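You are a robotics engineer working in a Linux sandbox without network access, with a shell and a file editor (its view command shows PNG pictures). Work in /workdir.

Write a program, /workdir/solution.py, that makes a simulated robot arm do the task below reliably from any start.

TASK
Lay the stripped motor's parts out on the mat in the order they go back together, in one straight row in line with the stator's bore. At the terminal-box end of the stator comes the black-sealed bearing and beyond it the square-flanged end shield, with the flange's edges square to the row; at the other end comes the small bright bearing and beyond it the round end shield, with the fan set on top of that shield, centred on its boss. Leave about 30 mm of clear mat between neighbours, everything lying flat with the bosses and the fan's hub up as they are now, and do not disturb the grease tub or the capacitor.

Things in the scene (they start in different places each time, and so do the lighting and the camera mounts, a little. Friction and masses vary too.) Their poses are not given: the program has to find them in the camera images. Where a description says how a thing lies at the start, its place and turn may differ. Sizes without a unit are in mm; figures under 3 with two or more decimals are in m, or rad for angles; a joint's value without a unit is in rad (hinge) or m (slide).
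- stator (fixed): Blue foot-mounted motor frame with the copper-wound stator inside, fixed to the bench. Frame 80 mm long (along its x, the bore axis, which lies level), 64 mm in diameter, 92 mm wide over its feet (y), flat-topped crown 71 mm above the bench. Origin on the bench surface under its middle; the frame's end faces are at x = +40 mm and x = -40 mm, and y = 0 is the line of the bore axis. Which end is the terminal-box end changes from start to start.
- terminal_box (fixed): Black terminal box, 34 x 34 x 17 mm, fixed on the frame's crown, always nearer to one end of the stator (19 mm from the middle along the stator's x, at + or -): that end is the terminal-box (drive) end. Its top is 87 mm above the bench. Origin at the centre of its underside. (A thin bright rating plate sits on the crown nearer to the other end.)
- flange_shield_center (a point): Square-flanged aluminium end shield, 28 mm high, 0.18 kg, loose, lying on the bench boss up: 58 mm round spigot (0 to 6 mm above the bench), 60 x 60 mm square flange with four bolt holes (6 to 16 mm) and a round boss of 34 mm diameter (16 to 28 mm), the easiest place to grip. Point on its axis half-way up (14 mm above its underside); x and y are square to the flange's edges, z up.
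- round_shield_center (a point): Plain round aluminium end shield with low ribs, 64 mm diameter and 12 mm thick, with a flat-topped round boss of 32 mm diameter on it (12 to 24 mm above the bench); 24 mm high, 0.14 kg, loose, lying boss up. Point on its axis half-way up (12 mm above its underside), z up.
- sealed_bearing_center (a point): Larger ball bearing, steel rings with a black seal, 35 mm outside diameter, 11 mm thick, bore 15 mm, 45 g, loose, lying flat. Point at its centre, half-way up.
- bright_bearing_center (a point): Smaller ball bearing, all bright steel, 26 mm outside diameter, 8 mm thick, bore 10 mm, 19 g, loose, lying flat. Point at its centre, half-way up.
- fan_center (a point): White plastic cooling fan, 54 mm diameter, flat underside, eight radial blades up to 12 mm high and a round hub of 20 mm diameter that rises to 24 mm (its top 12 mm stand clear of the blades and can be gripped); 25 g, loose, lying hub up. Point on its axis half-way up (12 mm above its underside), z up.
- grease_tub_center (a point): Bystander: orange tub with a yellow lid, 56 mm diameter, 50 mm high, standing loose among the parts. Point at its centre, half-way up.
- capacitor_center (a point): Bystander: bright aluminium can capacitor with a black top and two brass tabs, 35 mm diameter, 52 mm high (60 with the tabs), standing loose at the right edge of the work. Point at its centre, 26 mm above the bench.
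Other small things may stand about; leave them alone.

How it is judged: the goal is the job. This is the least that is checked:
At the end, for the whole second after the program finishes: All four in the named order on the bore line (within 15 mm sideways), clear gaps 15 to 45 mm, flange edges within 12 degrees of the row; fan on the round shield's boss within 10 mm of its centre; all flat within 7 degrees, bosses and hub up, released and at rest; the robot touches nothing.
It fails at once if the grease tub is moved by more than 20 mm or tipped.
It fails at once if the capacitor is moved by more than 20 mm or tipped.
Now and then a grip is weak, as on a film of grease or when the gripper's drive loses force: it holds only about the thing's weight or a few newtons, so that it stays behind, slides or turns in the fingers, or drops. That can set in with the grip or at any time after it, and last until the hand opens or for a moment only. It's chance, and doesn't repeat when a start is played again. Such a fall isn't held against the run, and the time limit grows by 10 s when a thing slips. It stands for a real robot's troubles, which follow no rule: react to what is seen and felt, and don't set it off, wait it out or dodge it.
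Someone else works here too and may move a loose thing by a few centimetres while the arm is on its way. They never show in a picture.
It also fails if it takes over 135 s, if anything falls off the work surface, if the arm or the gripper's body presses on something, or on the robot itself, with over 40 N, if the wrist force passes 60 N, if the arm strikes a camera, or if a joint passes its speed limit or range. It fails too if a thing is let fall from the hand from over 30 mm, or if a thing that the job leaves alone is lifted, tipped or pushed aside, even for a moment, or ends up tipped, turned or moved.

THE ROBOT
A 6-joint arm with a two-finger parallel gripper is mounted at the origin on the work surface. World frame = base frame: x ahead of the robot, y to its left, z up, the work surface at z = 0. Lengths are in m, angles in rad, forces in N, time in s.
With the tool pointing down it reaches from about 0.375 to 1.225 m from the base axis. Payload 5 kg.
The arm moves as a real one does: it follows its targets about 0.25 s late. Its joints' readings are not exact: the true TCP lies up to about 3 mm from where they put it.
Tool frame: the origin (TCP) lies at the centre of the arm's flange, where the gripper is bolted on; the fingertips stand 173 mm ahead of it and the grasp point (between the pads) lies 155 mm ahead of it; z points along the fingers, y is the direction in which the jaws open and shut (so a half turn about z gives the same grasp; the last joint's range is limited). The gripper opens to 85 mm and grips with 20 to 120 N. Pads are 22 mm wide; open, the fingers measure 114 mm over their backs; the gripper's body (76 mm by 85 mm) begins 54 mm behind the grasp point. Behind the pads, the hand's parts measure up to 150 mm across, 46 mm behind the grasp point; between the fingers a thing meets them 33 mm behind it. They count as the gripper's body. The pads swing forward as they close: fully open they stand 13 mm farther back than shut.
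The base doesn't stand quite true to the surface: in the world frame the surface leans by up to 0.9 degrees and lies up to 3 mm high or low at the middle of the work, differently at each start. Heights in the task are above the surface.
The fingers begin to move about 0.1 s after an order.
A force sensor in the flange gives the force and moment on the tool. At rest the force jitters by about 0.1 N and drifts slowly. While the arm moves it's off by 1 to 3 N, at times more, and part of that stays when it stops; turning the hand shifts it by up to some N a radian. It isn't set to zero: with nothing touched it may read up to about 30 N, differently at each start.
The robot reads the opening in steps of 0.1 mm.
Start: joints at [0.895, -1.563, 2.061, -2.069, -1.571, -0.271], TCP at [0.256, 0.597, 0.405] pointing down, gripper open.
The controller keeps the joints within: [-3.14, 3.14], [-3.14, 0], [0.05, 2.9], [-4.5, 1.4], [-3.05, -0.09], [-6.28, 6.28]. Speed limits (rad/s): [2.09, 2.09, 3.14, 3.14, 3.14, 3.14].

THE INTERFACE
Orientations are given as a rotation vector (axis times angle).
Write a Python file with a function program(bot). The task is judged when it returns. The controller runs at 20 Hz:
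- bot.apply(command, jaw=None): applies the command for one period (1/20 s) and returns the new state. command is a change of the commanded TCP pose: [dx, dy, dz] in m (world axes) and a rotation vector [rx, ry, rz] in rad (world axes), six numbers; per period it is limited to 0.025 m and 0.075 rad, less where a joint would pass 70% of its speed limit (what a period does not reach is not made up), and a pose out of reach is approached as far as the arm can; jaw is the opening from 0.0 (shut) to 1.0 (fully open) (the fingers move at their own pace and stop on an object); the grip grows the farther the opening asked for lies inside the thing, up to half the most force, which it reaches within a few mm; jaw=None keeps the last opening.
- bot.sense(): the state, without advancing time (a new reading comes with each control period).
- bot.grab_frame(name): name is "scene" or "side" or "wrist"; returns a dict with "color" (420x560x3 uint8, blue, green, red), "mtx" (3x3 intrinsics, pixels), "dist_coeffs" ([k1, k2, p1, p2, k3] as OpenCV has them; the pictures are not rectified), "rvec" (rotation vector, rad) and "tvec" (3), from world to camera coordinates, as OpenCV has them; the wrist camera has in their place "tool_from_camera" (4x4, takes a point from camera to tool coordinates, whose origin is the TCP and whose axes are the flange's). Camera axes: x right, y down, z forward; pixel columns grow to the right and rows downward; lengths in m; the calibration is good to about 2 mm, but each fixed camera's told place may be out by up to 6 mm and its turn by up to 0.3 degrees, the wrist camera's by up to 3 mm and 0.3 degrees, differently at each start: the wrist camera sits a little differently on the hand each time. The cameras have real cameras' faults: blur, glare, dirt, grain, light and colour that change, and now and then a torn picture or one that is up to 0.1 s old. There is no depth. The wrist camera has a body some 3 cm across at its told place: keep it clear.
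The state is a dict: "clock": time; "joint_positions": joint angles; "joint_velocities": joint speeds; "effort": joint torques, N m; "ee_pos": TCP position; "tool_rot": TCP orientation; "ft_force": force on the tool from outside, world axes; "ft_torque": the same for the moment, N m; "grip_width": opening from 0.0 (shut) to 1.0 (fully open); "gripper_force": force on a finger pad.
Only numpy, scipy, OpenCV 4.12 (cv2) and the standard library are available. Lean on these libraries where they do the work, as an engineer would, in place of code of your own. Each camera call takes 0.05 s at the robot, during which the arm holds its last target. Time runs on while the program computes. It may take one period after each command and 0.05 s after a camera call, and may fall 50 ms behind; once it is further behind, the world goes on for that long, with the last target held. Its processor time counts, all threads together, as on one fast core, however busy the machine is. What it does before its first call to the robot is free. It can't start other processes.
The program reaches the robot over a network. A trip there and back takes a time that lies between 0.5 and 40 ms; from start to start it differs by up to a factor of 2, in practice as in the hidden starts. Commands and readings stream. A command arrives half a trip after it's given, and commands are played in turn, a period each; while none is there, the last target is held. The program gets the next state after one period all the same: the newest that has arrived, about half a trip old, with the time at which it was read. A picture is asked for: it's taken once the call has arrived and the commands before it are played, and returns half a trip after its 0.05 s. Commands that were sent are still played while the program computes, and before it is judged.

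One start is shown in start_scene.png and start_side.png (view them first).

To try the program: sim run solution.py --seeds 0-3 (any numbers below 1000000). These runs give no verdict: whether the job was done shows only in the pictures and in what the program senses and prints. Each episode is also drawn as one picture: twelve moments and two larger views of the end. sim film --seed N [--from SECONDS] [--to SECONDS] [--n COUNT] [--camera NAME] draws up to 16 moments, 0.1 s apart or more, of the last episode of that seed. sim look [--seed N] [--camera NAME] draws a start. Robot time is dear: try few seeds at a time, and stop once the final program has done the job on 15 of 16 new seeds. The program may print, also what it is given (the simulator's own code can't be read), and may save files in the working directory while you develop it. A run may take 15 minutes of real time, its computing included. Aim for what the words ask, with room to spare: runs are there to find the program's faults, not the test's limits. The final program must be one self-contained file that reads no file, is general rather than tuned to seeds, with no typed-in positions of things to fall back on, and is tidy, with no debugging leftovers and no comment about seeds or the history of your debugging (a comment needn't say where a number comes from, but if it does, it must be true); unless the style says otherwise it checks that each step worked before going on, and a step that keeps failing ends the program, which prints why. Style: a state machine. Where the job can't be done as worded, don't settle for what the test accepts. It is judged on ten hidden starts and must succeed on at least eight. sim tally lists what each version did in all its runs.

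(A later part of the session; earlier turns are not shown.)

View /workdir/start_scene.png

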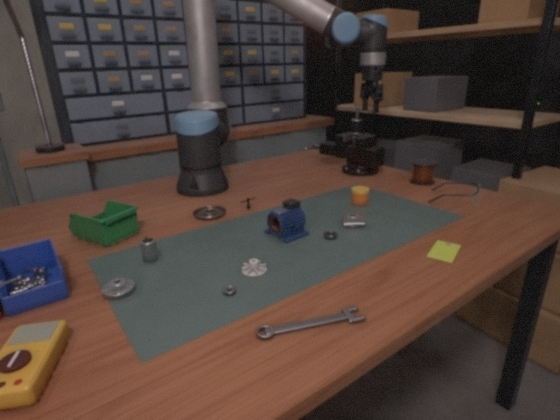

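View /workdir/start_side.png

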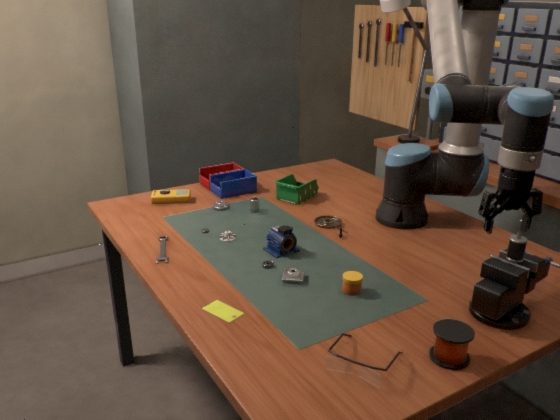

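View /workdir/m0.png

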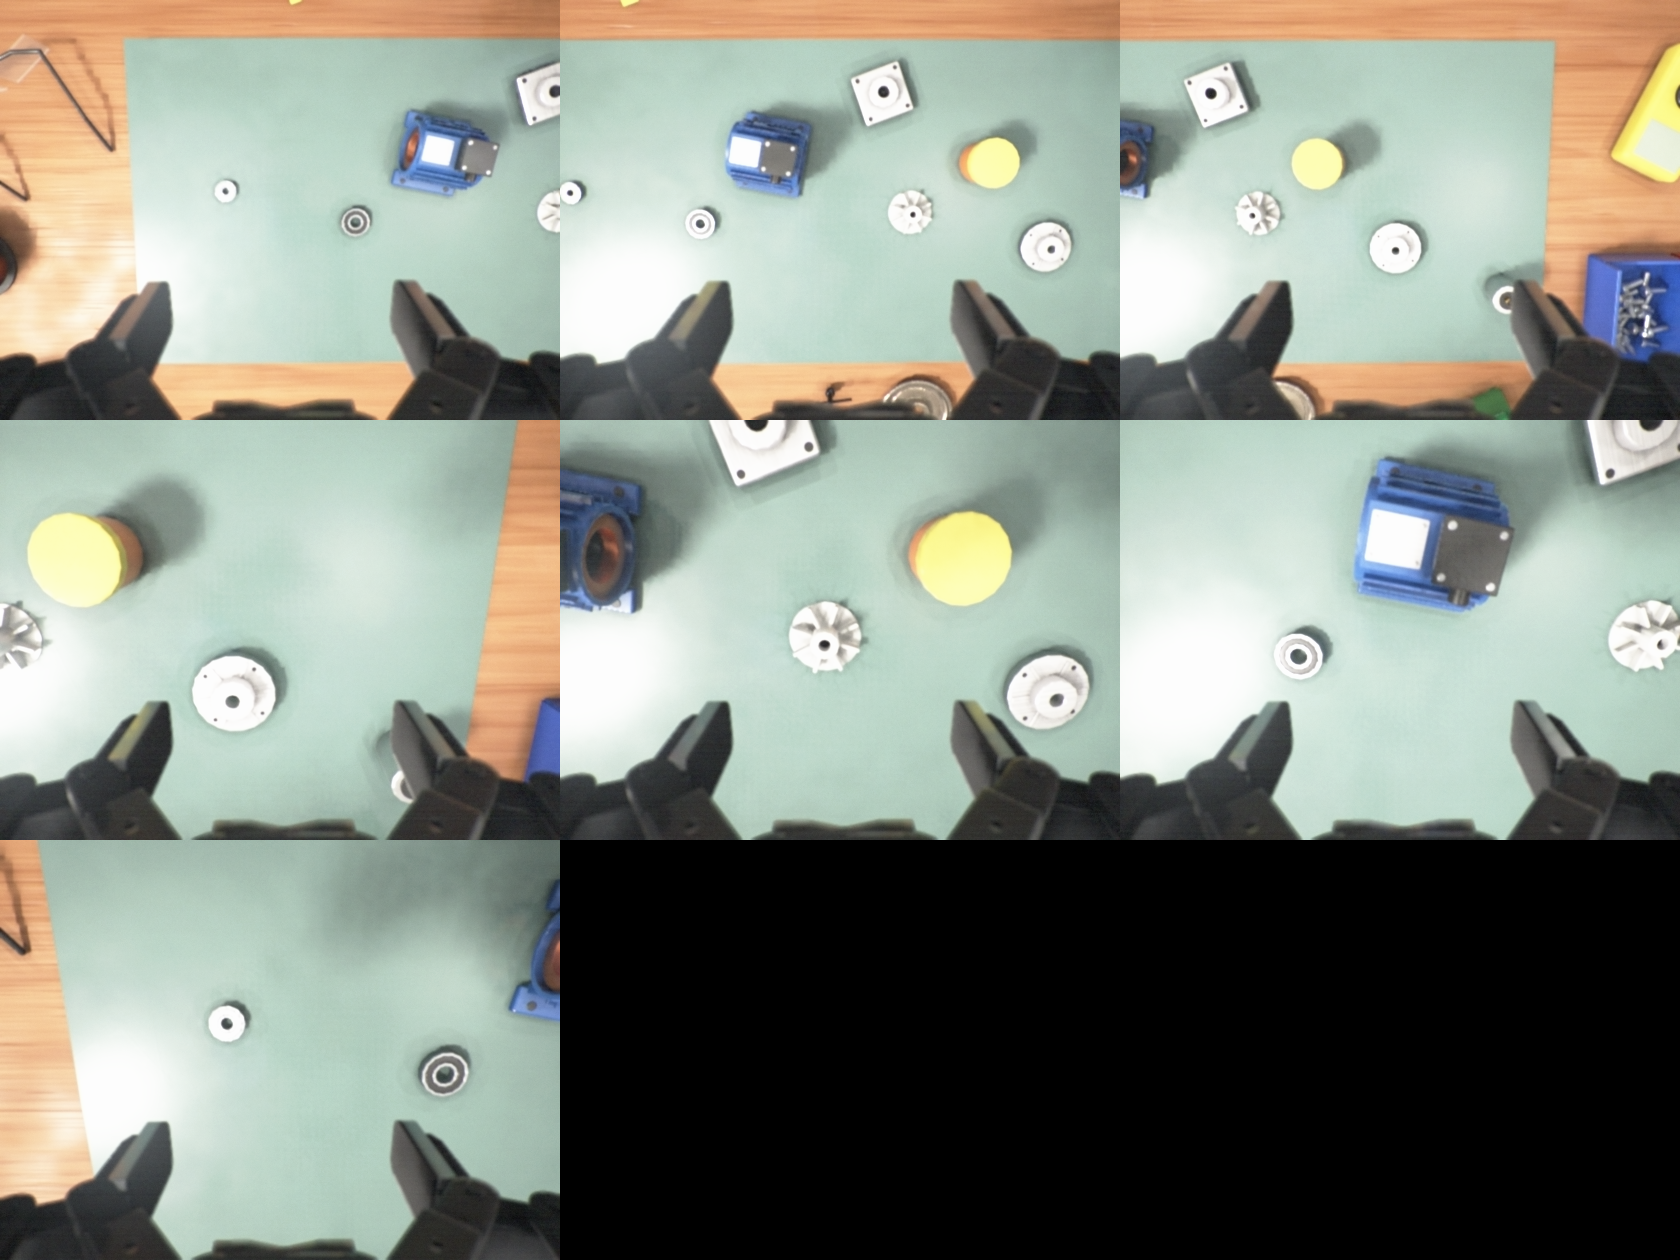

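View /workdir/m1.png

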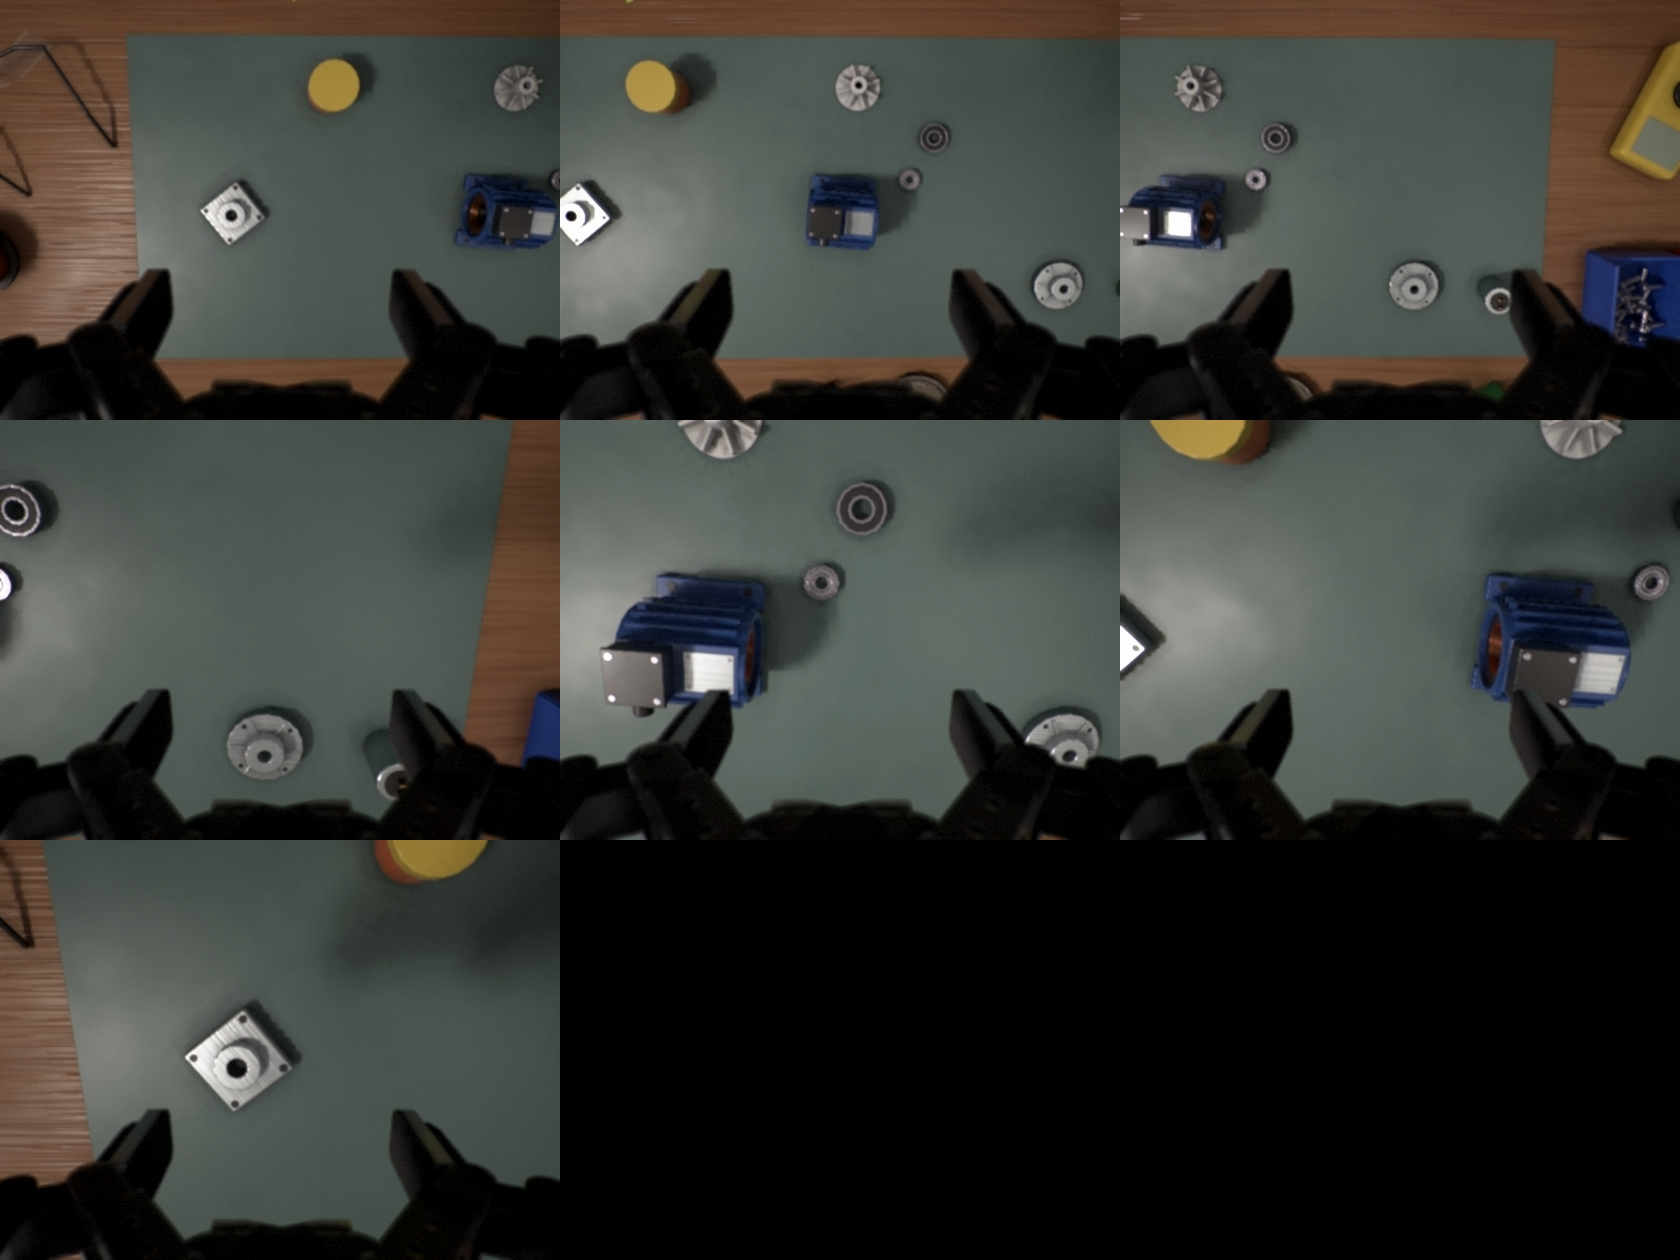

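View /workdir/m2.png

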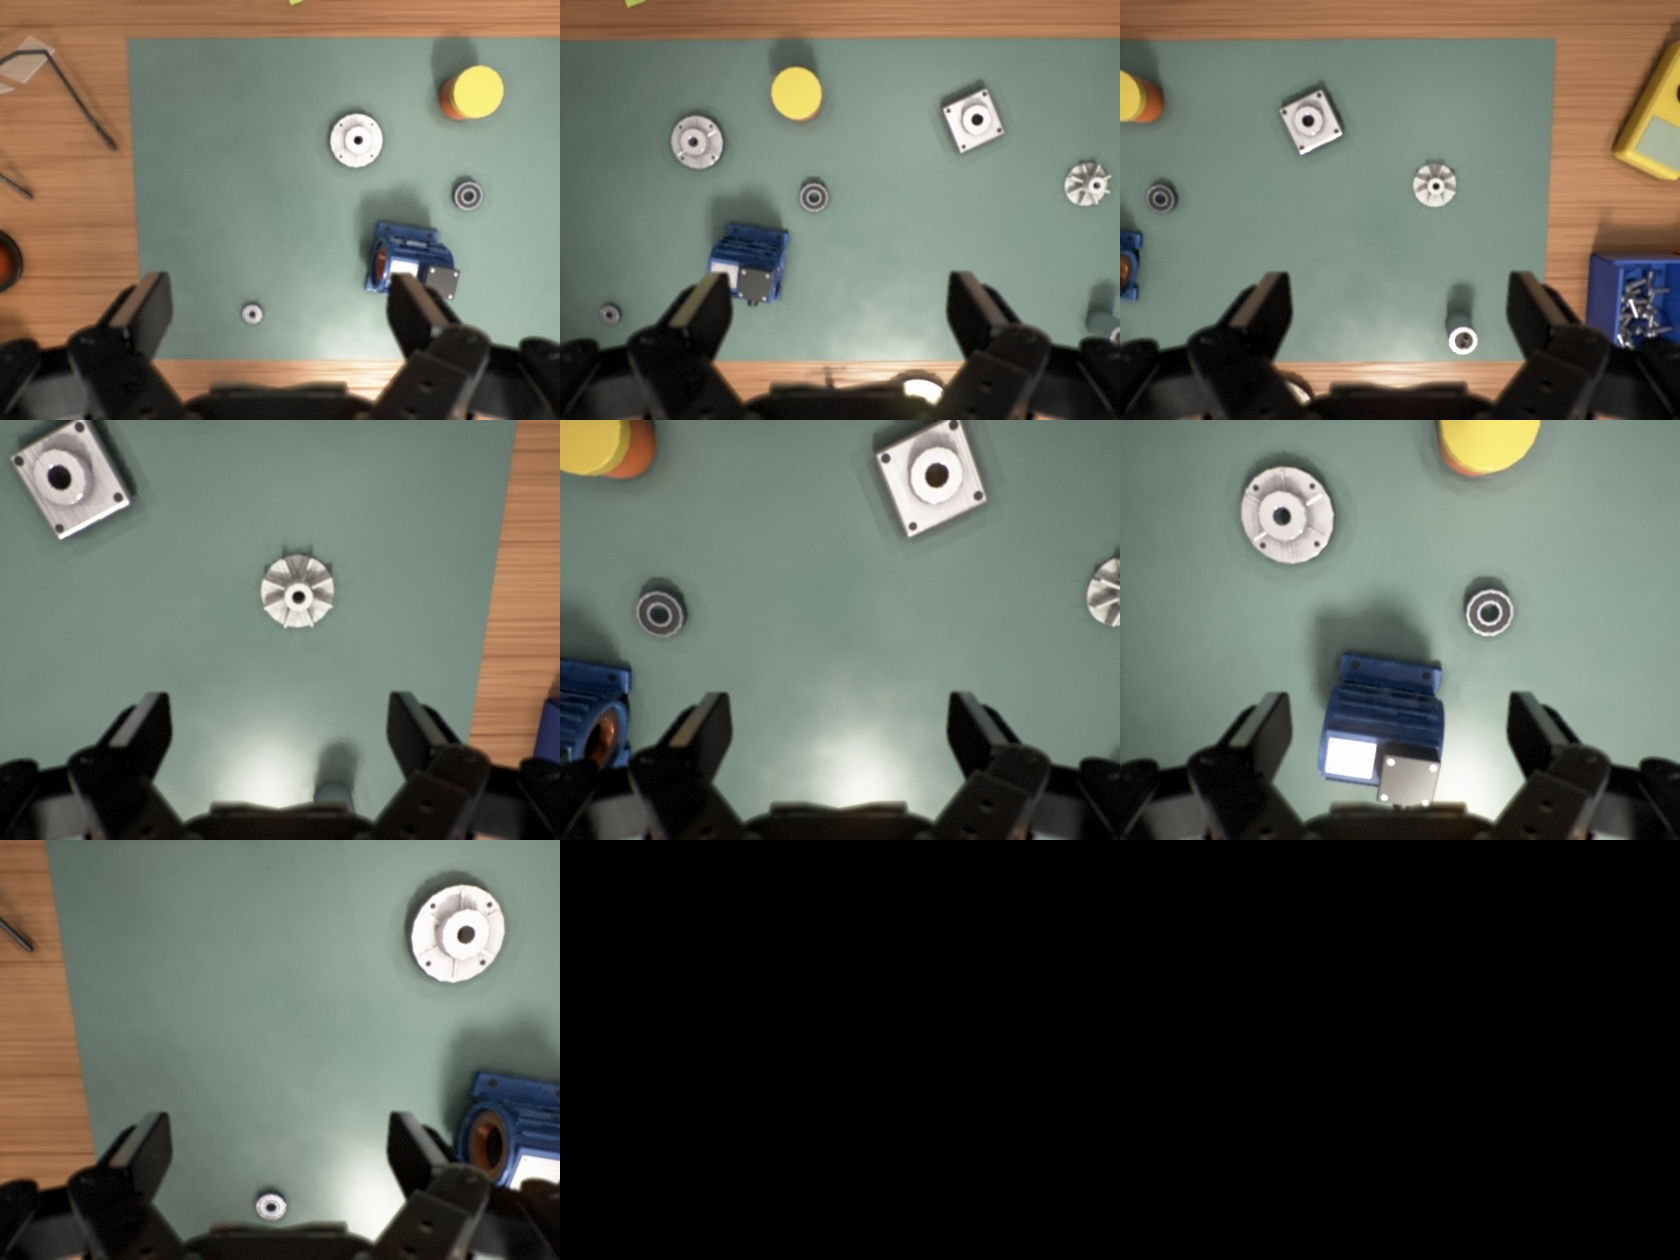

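```bash
cd /workdir; cat > show2.py <<'E'
import pickle,glob,cv2,numpy as np,sys
from scipy.spatial.transform import Rotation as R
rows=[]
for i,fn in enumerate(sorted(glob.glob('data/sv*'))):
    fr,log=pickle.load(open(fn,'rb'))
    r=[]
    for k in (0,1,5):
        im=cv2.GaussianBlur(fr[k]['color'].astype('f4'),(0,0),0.8)+10
        L=np.log(im); a=L[...,1]-0.75*L[...,2]-.25*L[...,0]
        r.append(np.clip(128+a*600,0,255).astype('u1'))
    rows.append(np.hstack(r)); print(fr[0]['tool_from_camera'][:3])
cv2.imwrite('m.png',np.vstack(rows))
t=np.array([l[1]['clock'] for l in log]);c=np.array([l[0] for l in log]);a=np.array([l[1]['ee_pos'] for l in log])
for i in range(44,82): print(round(t[i],3),round(c[i,1],4),round(a[i,1],4),log[i][1]['ft_force'].round(1))
E
python3 show2.py
```

View /workdir/m.png

```text
[[-2.02062383e-04 -9.55770160e-01 -2.94114538e-01  7.46821948e-02]
 [ 9.99999550e-01 -4.65720492e-04  8.26410887e-04  2.16989609e-04]
 [-9.26834033e-04 -2.94114238e-01  9.55769824e-01  3.02952840e-02]]
[[-2.02062384e-04 -9.55770160e-01 -2.94114538e-01  7.46811430e-02]
 [ 9.99999550e-01 -4.65720492e-04  8.26410887e-04  2.21190119e-04]
 [-9.26834033e-04 -2.94114238e-01  9.55769824e-01  3.02925554e-02]]
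[[-2.02062383e-04 -9.55770160e-01 -2.94114538e-01  7.46826103e-02]
 [ 9.99999550e-01 -4.65720492e-04  8.26410887e-04  2.17810062e-04]
 [-9.26834033e-04 -2.94114238e-01  9.55769824e-01  3.02941247e-02]]
2.242 0.27 0.2702 [-9.8  2.4 -3. ]
2.292 0.27 0.2702 [-10.    2.5  -3.1]
2.342 0.27 0.2701 [-9.9  2.2 -2.8]
2.458 0.2682 0.27 [-9.9  2.2 -2.8]
2.508 0.2631 0.27 [-10.    2.3  -2.8]
2.558 0.255 0.2698 [-9.8  2.6 -3.1]
2.608 0.2443 0.2688 [-9.8  3.3 -2.3]
2.658 0.2314 0.2665 [-9.7  2.9 -2.1]
2.708 0.2165 0.2624 [-9.5  3.6 -3.2]
2.758 0.2 0.2563 [-9.6  3.7 -2.3]
2.808 0.1823 0.2481 [-8.9  3.4 -2.5]
2.858 0.1637 0.2378 [-9.3  2.3 -4.3]
2.908 0.1446 0.2256 [-9.2  3.9 -1.9]
2.958 0.1254 0.2117 [-9.3  4.7 -3.1]
3.008 0.1063 0.1964 [-9.6  3.4 -3.3]
3.058 0.0877 0.1799 [-8.4  2.2 -4.2]
3.108 0.07 0.1626 [-10.1   2.9  -3.1]
3.158 0.0535 0.1448 [-9.1  1.9 -2.5]
3.208 0.0386 0.1268 [-7.1  2.6 -2.4]
3.258 0.0257 0.1089 [-7.8  1.3 -3.6]
3.308 0.015 0.0916 [-7.8  0.7 -1.4]
3.358 0.0069 0.0751 [-8.3  1.3 -2.2]
3.408 0.0018 0.0598 [-7.8  0.7 -2.5]
3.458 0.0 0.046 [-7.6  0.4 -3.6]
3.508 0.0 0.0341 [-9.6  0.8 -1.7]
3.558 0.0 0.0244 [-8.6  0.7 -2.6]
3.608 0.0 0.0169 [-8.5  2.4 -2.7]
3.658 0.0 0.0116 [-9.2  2.2 -4. ]
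3.708 0.0 0.0078 [-9.6  1.5 -2.5]
3.758 0.0 0.0052 [-9.7  2.4 -2.9]
3.808 0.0 0.0035 [-9.6  1.7 -2.8]
3.858 0.0 0.0023 [-9.5  2.1 -2.9]
3.908 0.0 0.0015 [-9.4  2.4 -3.7]
3.958 0.0 0.001 [-9.5  2.2 -3.2]
4.008 0.0 0.0007 [-9.4  2.2 -3.2]
4.058 0.0 0.0004 [-9.2  2.6 -3.2]
4.108 0.0 0.0003 [-9.4  2.2 -3.1]
4.158 0.0 0.0002 [-9.5  2.1 -3. ]
```

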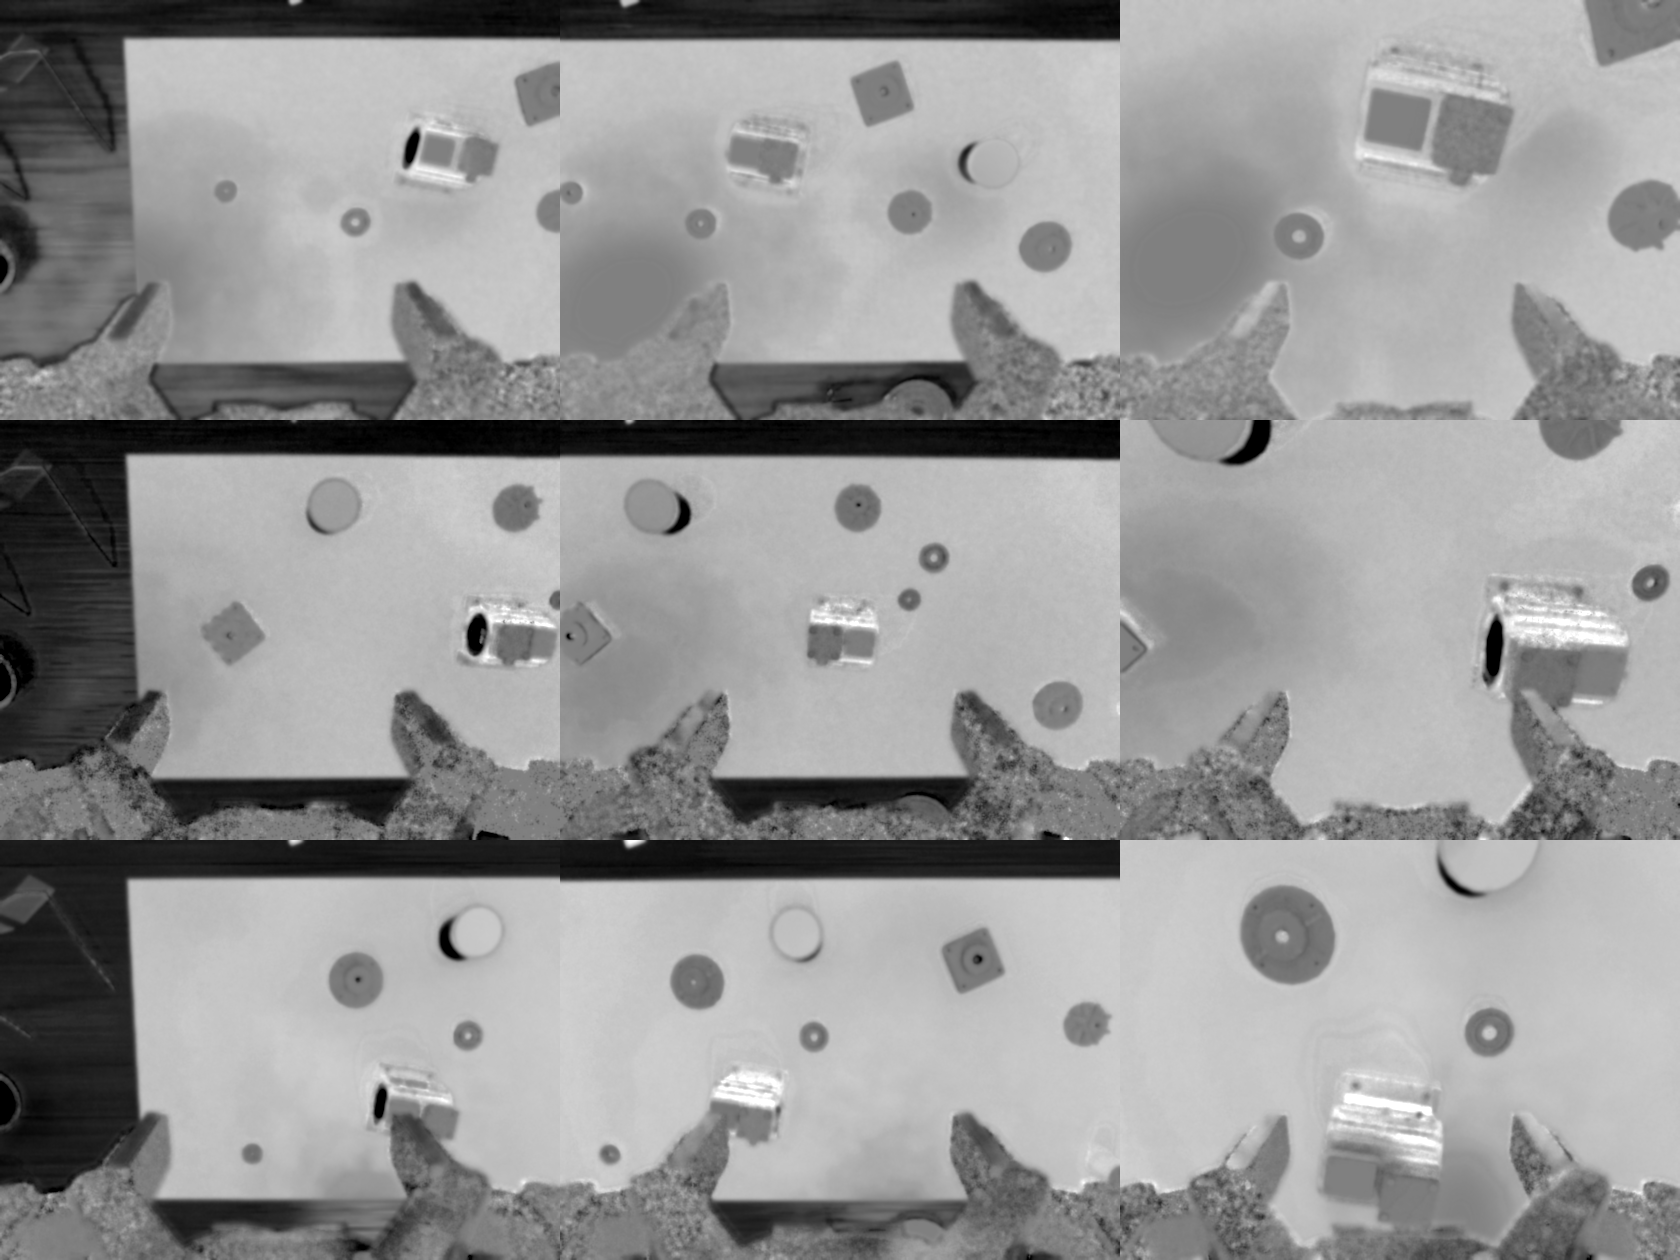

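```bash
cd /workdir; cat > util.py <<'E'
import pickle,glob,cv2,numpy as np,sys
from scipy.spatial.transform import Rotation as R
np.set_printoptions(precision=4,suppress=True,linewidth=160)
def pose(f):
    T=np.eye(4);T[:3,:3]=R.from_rotvec(f['s']['tool_rot']).as_matrix();T[:3,3]=f['s']['ee_pos'];return T@f['tool_from_camera']
def proj(f,P):
    T=np.linalg.inv(pose(f));return cv2.projectPoints(P.reshape(-1,3),cv2.Rodrigues(T[:3,:3])[0],T[:3,3],f['mtx'],f['dist_coeffs'])[0].reshape(*P.shape[:-1],2).astype('f4')
def back(f,uv,z):
    T=pose(f);d=T[:3,:3]@np.r_[cv2.undistortPoints(np.array([[uv]],'f8'),f['mtx'],f['dist_coeffs']).ravel(),1];return T[:3,3]+d*(z-T[2,3])/d[2]
def ortho(f,c,half,res,yaw=0):
    a=np.arange(-half,half,res);U,V=np.meshgrid(a,a);cs,sn=np.cos(yaw),np.sin(yaw)
    P=np.stack([c[0]+cs*U+sn*V,c[1]+sn*U-cs*V,c[2]+0*U],-1)
    return cv2.remap(f['color'],proj(f,P),None,cv2.INTER_CUBIC)
E
cat > z.py <<'E'
from util import *
D=[pickle.load(open(fn,'rb'))[0] for fn in sorted(glob.glob('data/sv*'))]
o=[]
for d,k,uv,z in [(0,5,(353,138),.087),(0,5,(277,118),.071),(1,4,(150,252),.071),(2,4,(372,58),.016),(2,6,(458,93),.012),(2,3,(297,171),.003),(1,4,(301,88),.011),(2,2,(343,341),.052)]:
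    f=D[d][k];im=ortho(f,back(f,uv,z),.05,.0002)
    for t in range(0,500,50):
        cv2.line(im,(t,0),(t,8),(0,0,255));cv2.line(im,(0,t),(8,t),(0,0,255))
    o.append(im)
cv2.imwrite('m.png',np.vstack([np.hstack(o[:4]),np.hstack(o[4:])]))
o=[cv2.resize(np.hstack([d[3]['color'][255:335,120:200],d[3]['color'][255:335,360:440]]),None,fx=4,fy=4,interpolation=cv2.INTER_CUBIC) for d in D]
cv2.imwrite('m0.png',np.vstack(o))
E
python3 z.py
```

View /workdir/m.png

View /workdir/m0.png

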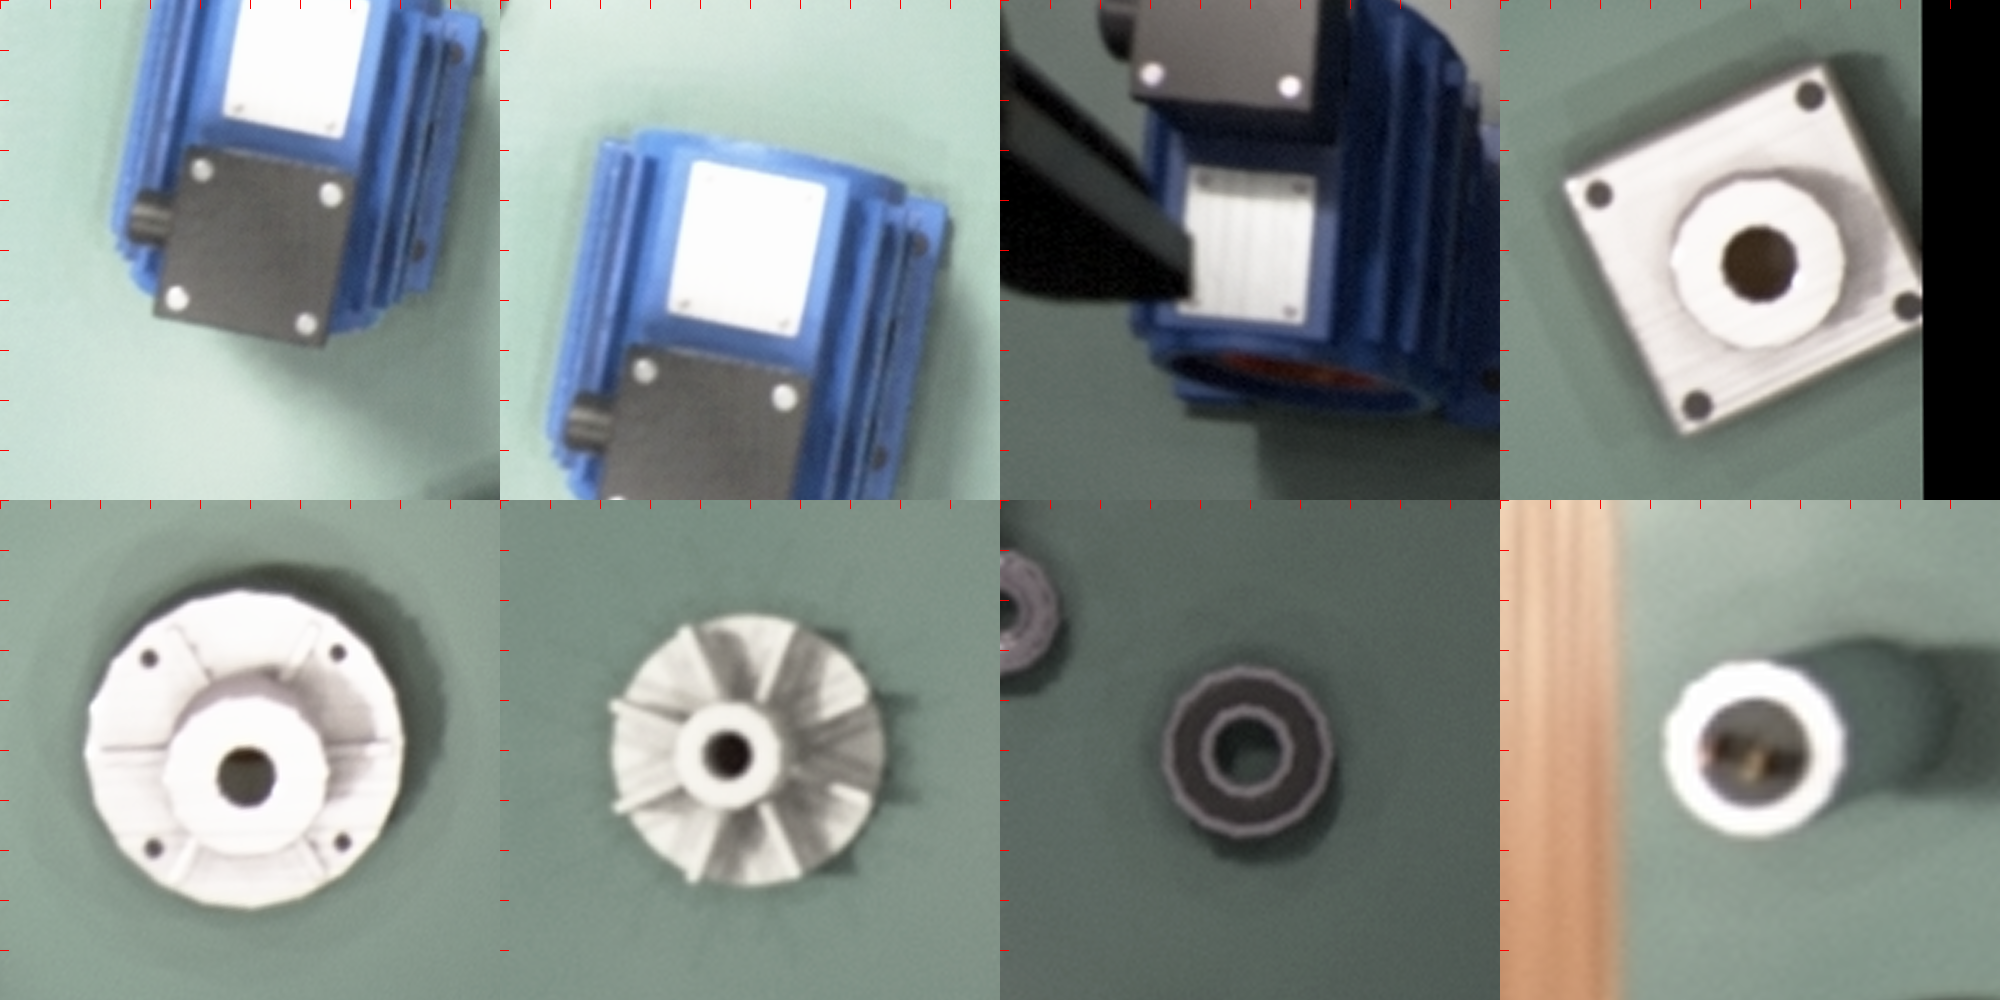

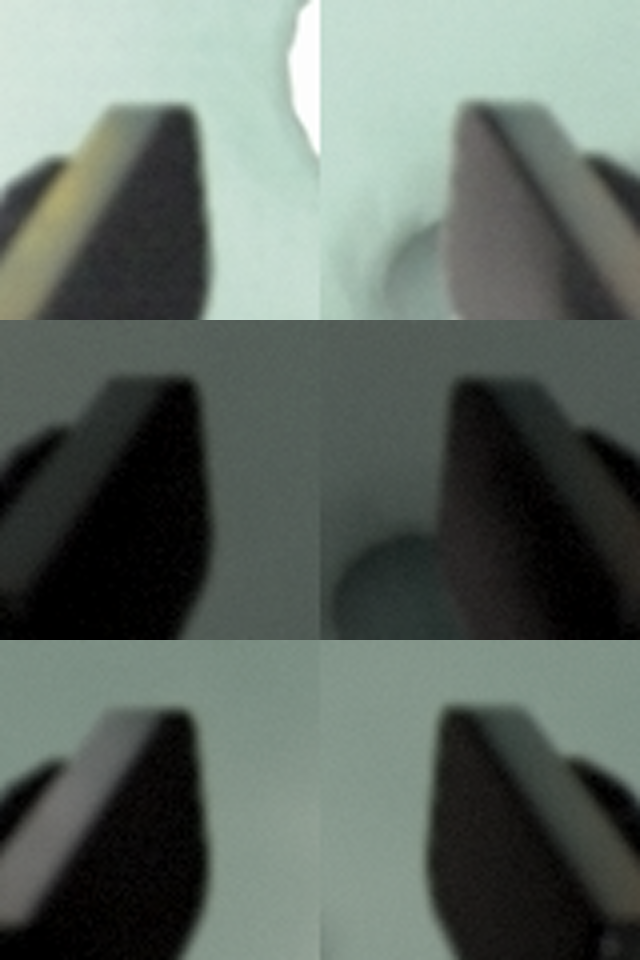

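```bash
cd /workdir; cat > probe2.py <<'E'
import numpy as np, cv2, pickle, time, os
from scipy.spatial.transform import Rotation as R
np.set_printoptions(precision=4,suppress=True)
def down(yaw,tilt=0): return R.from_euler('z',yaw)*R.from_euler('x',np.pi)*R.from_euler('y',tilt)
def program(bot):
    s=bot.sense(); cur=[s['ee_pos'].copy(),R.from_rotvec(s['tool_rot'])]
    fr=[]
    def go(p,r,v=0.4):
        p=np.array(p,float);p0,r0=cur;rv=(r*r0.inv()).as_rotvec()
        T=max(1.5*np.linalg.norm(p-p0)/v,1.5*np.linalg.norm(rv)/1.3,0.6);n=int(T*20)+1;u0=0
        for i in range(1,n+1):
            t=i/n;u=t*t*(3-2*t)
            s=bot.apply(np.r_[(p-p0)*(u-u0),rv*(u-u0)]);u0=u
        cur[:]=p,r
        for i in range(14): s=bot.apply(np.zeros(6))
    def snap():
        f=bot.grab_frame('wrist');f['s']=bot.sense();fr.append(f)
    go([0.43,0.25,0.35],down(0));snap()
    for j in (0.7,0.4,0.0,0.55):
        o=[]
        for i in range(16): s=bot.apply(np.zeros(6),j);o.append(round(s['grip_width']*85,1))
        print(j,o,s['gripper_force']);snap()
    for v in (0.012,0.025):
        go([0.43,0.25,0.188],down(0));f0=bot.sense()['ft_force'];z=0.188;o=[]
        while z>0.15:
            s=bot.apply([0,0,-v/20,0,0,0]);z-=v/20;f=s['ft_force'][2]-f0[2];o.append(f"{z*1e3:.1f}/{s['ee_pos'][2]*1e3:.1f}/{f:.1f}")
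            if f>4:break
        dz=s['ee_pos'][2]+0.001-z;z+=dz;o.append('STOP')
        for i in range(12):
            s=bot.apply([0,0,dz*(i==0),0,0,0]);f=s['ft_force'][2]-f0[2];o.append(f"{z*1e3:.1f}/{s['ee_pos'][2]*1e3:.1f}/{f:.1f}/{s['grip_width']*85:.1f}")
        cur[0]=np.array([.43,.25,z]);print(o)
    pickle.dump(fr,open('data/p2.pkl','wb'))
    cv2.imwrite('m.png',np.vstack([np.hstack([f['color'] for f in fr[k:k+2]]) for k in (1,3)]))
E
sim run probe2.py --seeds 0
```

View /workdir/m.png

```text
seed 0: stopped at 8.59 s: the force at the wrist passed 60 N (8.59 s)
  peaks (forces smoothed over 0.04 s; joint_speed as a share of its limit): {'wrist_N': 61.87, 'joint_speed': 0.35}
  printed:
    0.7 [85.0, 85.0, 81.7, 75.1, 68.3, 61.2, 59.6, 59.4, 59.4, 59.4, 59.4, 59.4, 59.4, 59.4, 59.4, 59.4] 0.0
    0.4 [59.4, 59.4, 56.0, 48.8, 41.3, 34.8, 34.0, 34.0, 34.0, 34.0, 34.0, 34.0, 34.0, 34.0, 34.0, 34.0] 0.0
    0.0 [34.0, 34.0, 30.4, 23.2, 15.8, 8.3, 1.2, 0.0, 0.0, 0.0, 0.0, 0.0, 0.0, 0.0, 0.0, 0.0] 0.0
    0.55 [0.0, 0.0, 3.6, 10.8, 18.2, 25.7, 33.1, 40.6, 46.4, 46.7, 46.7, 46.7, 46.7, 46.7, 46.7, 46.7] 0.0
seed 0 drawn, picture: /workdir/pics/film_5_0.png
1 run
```

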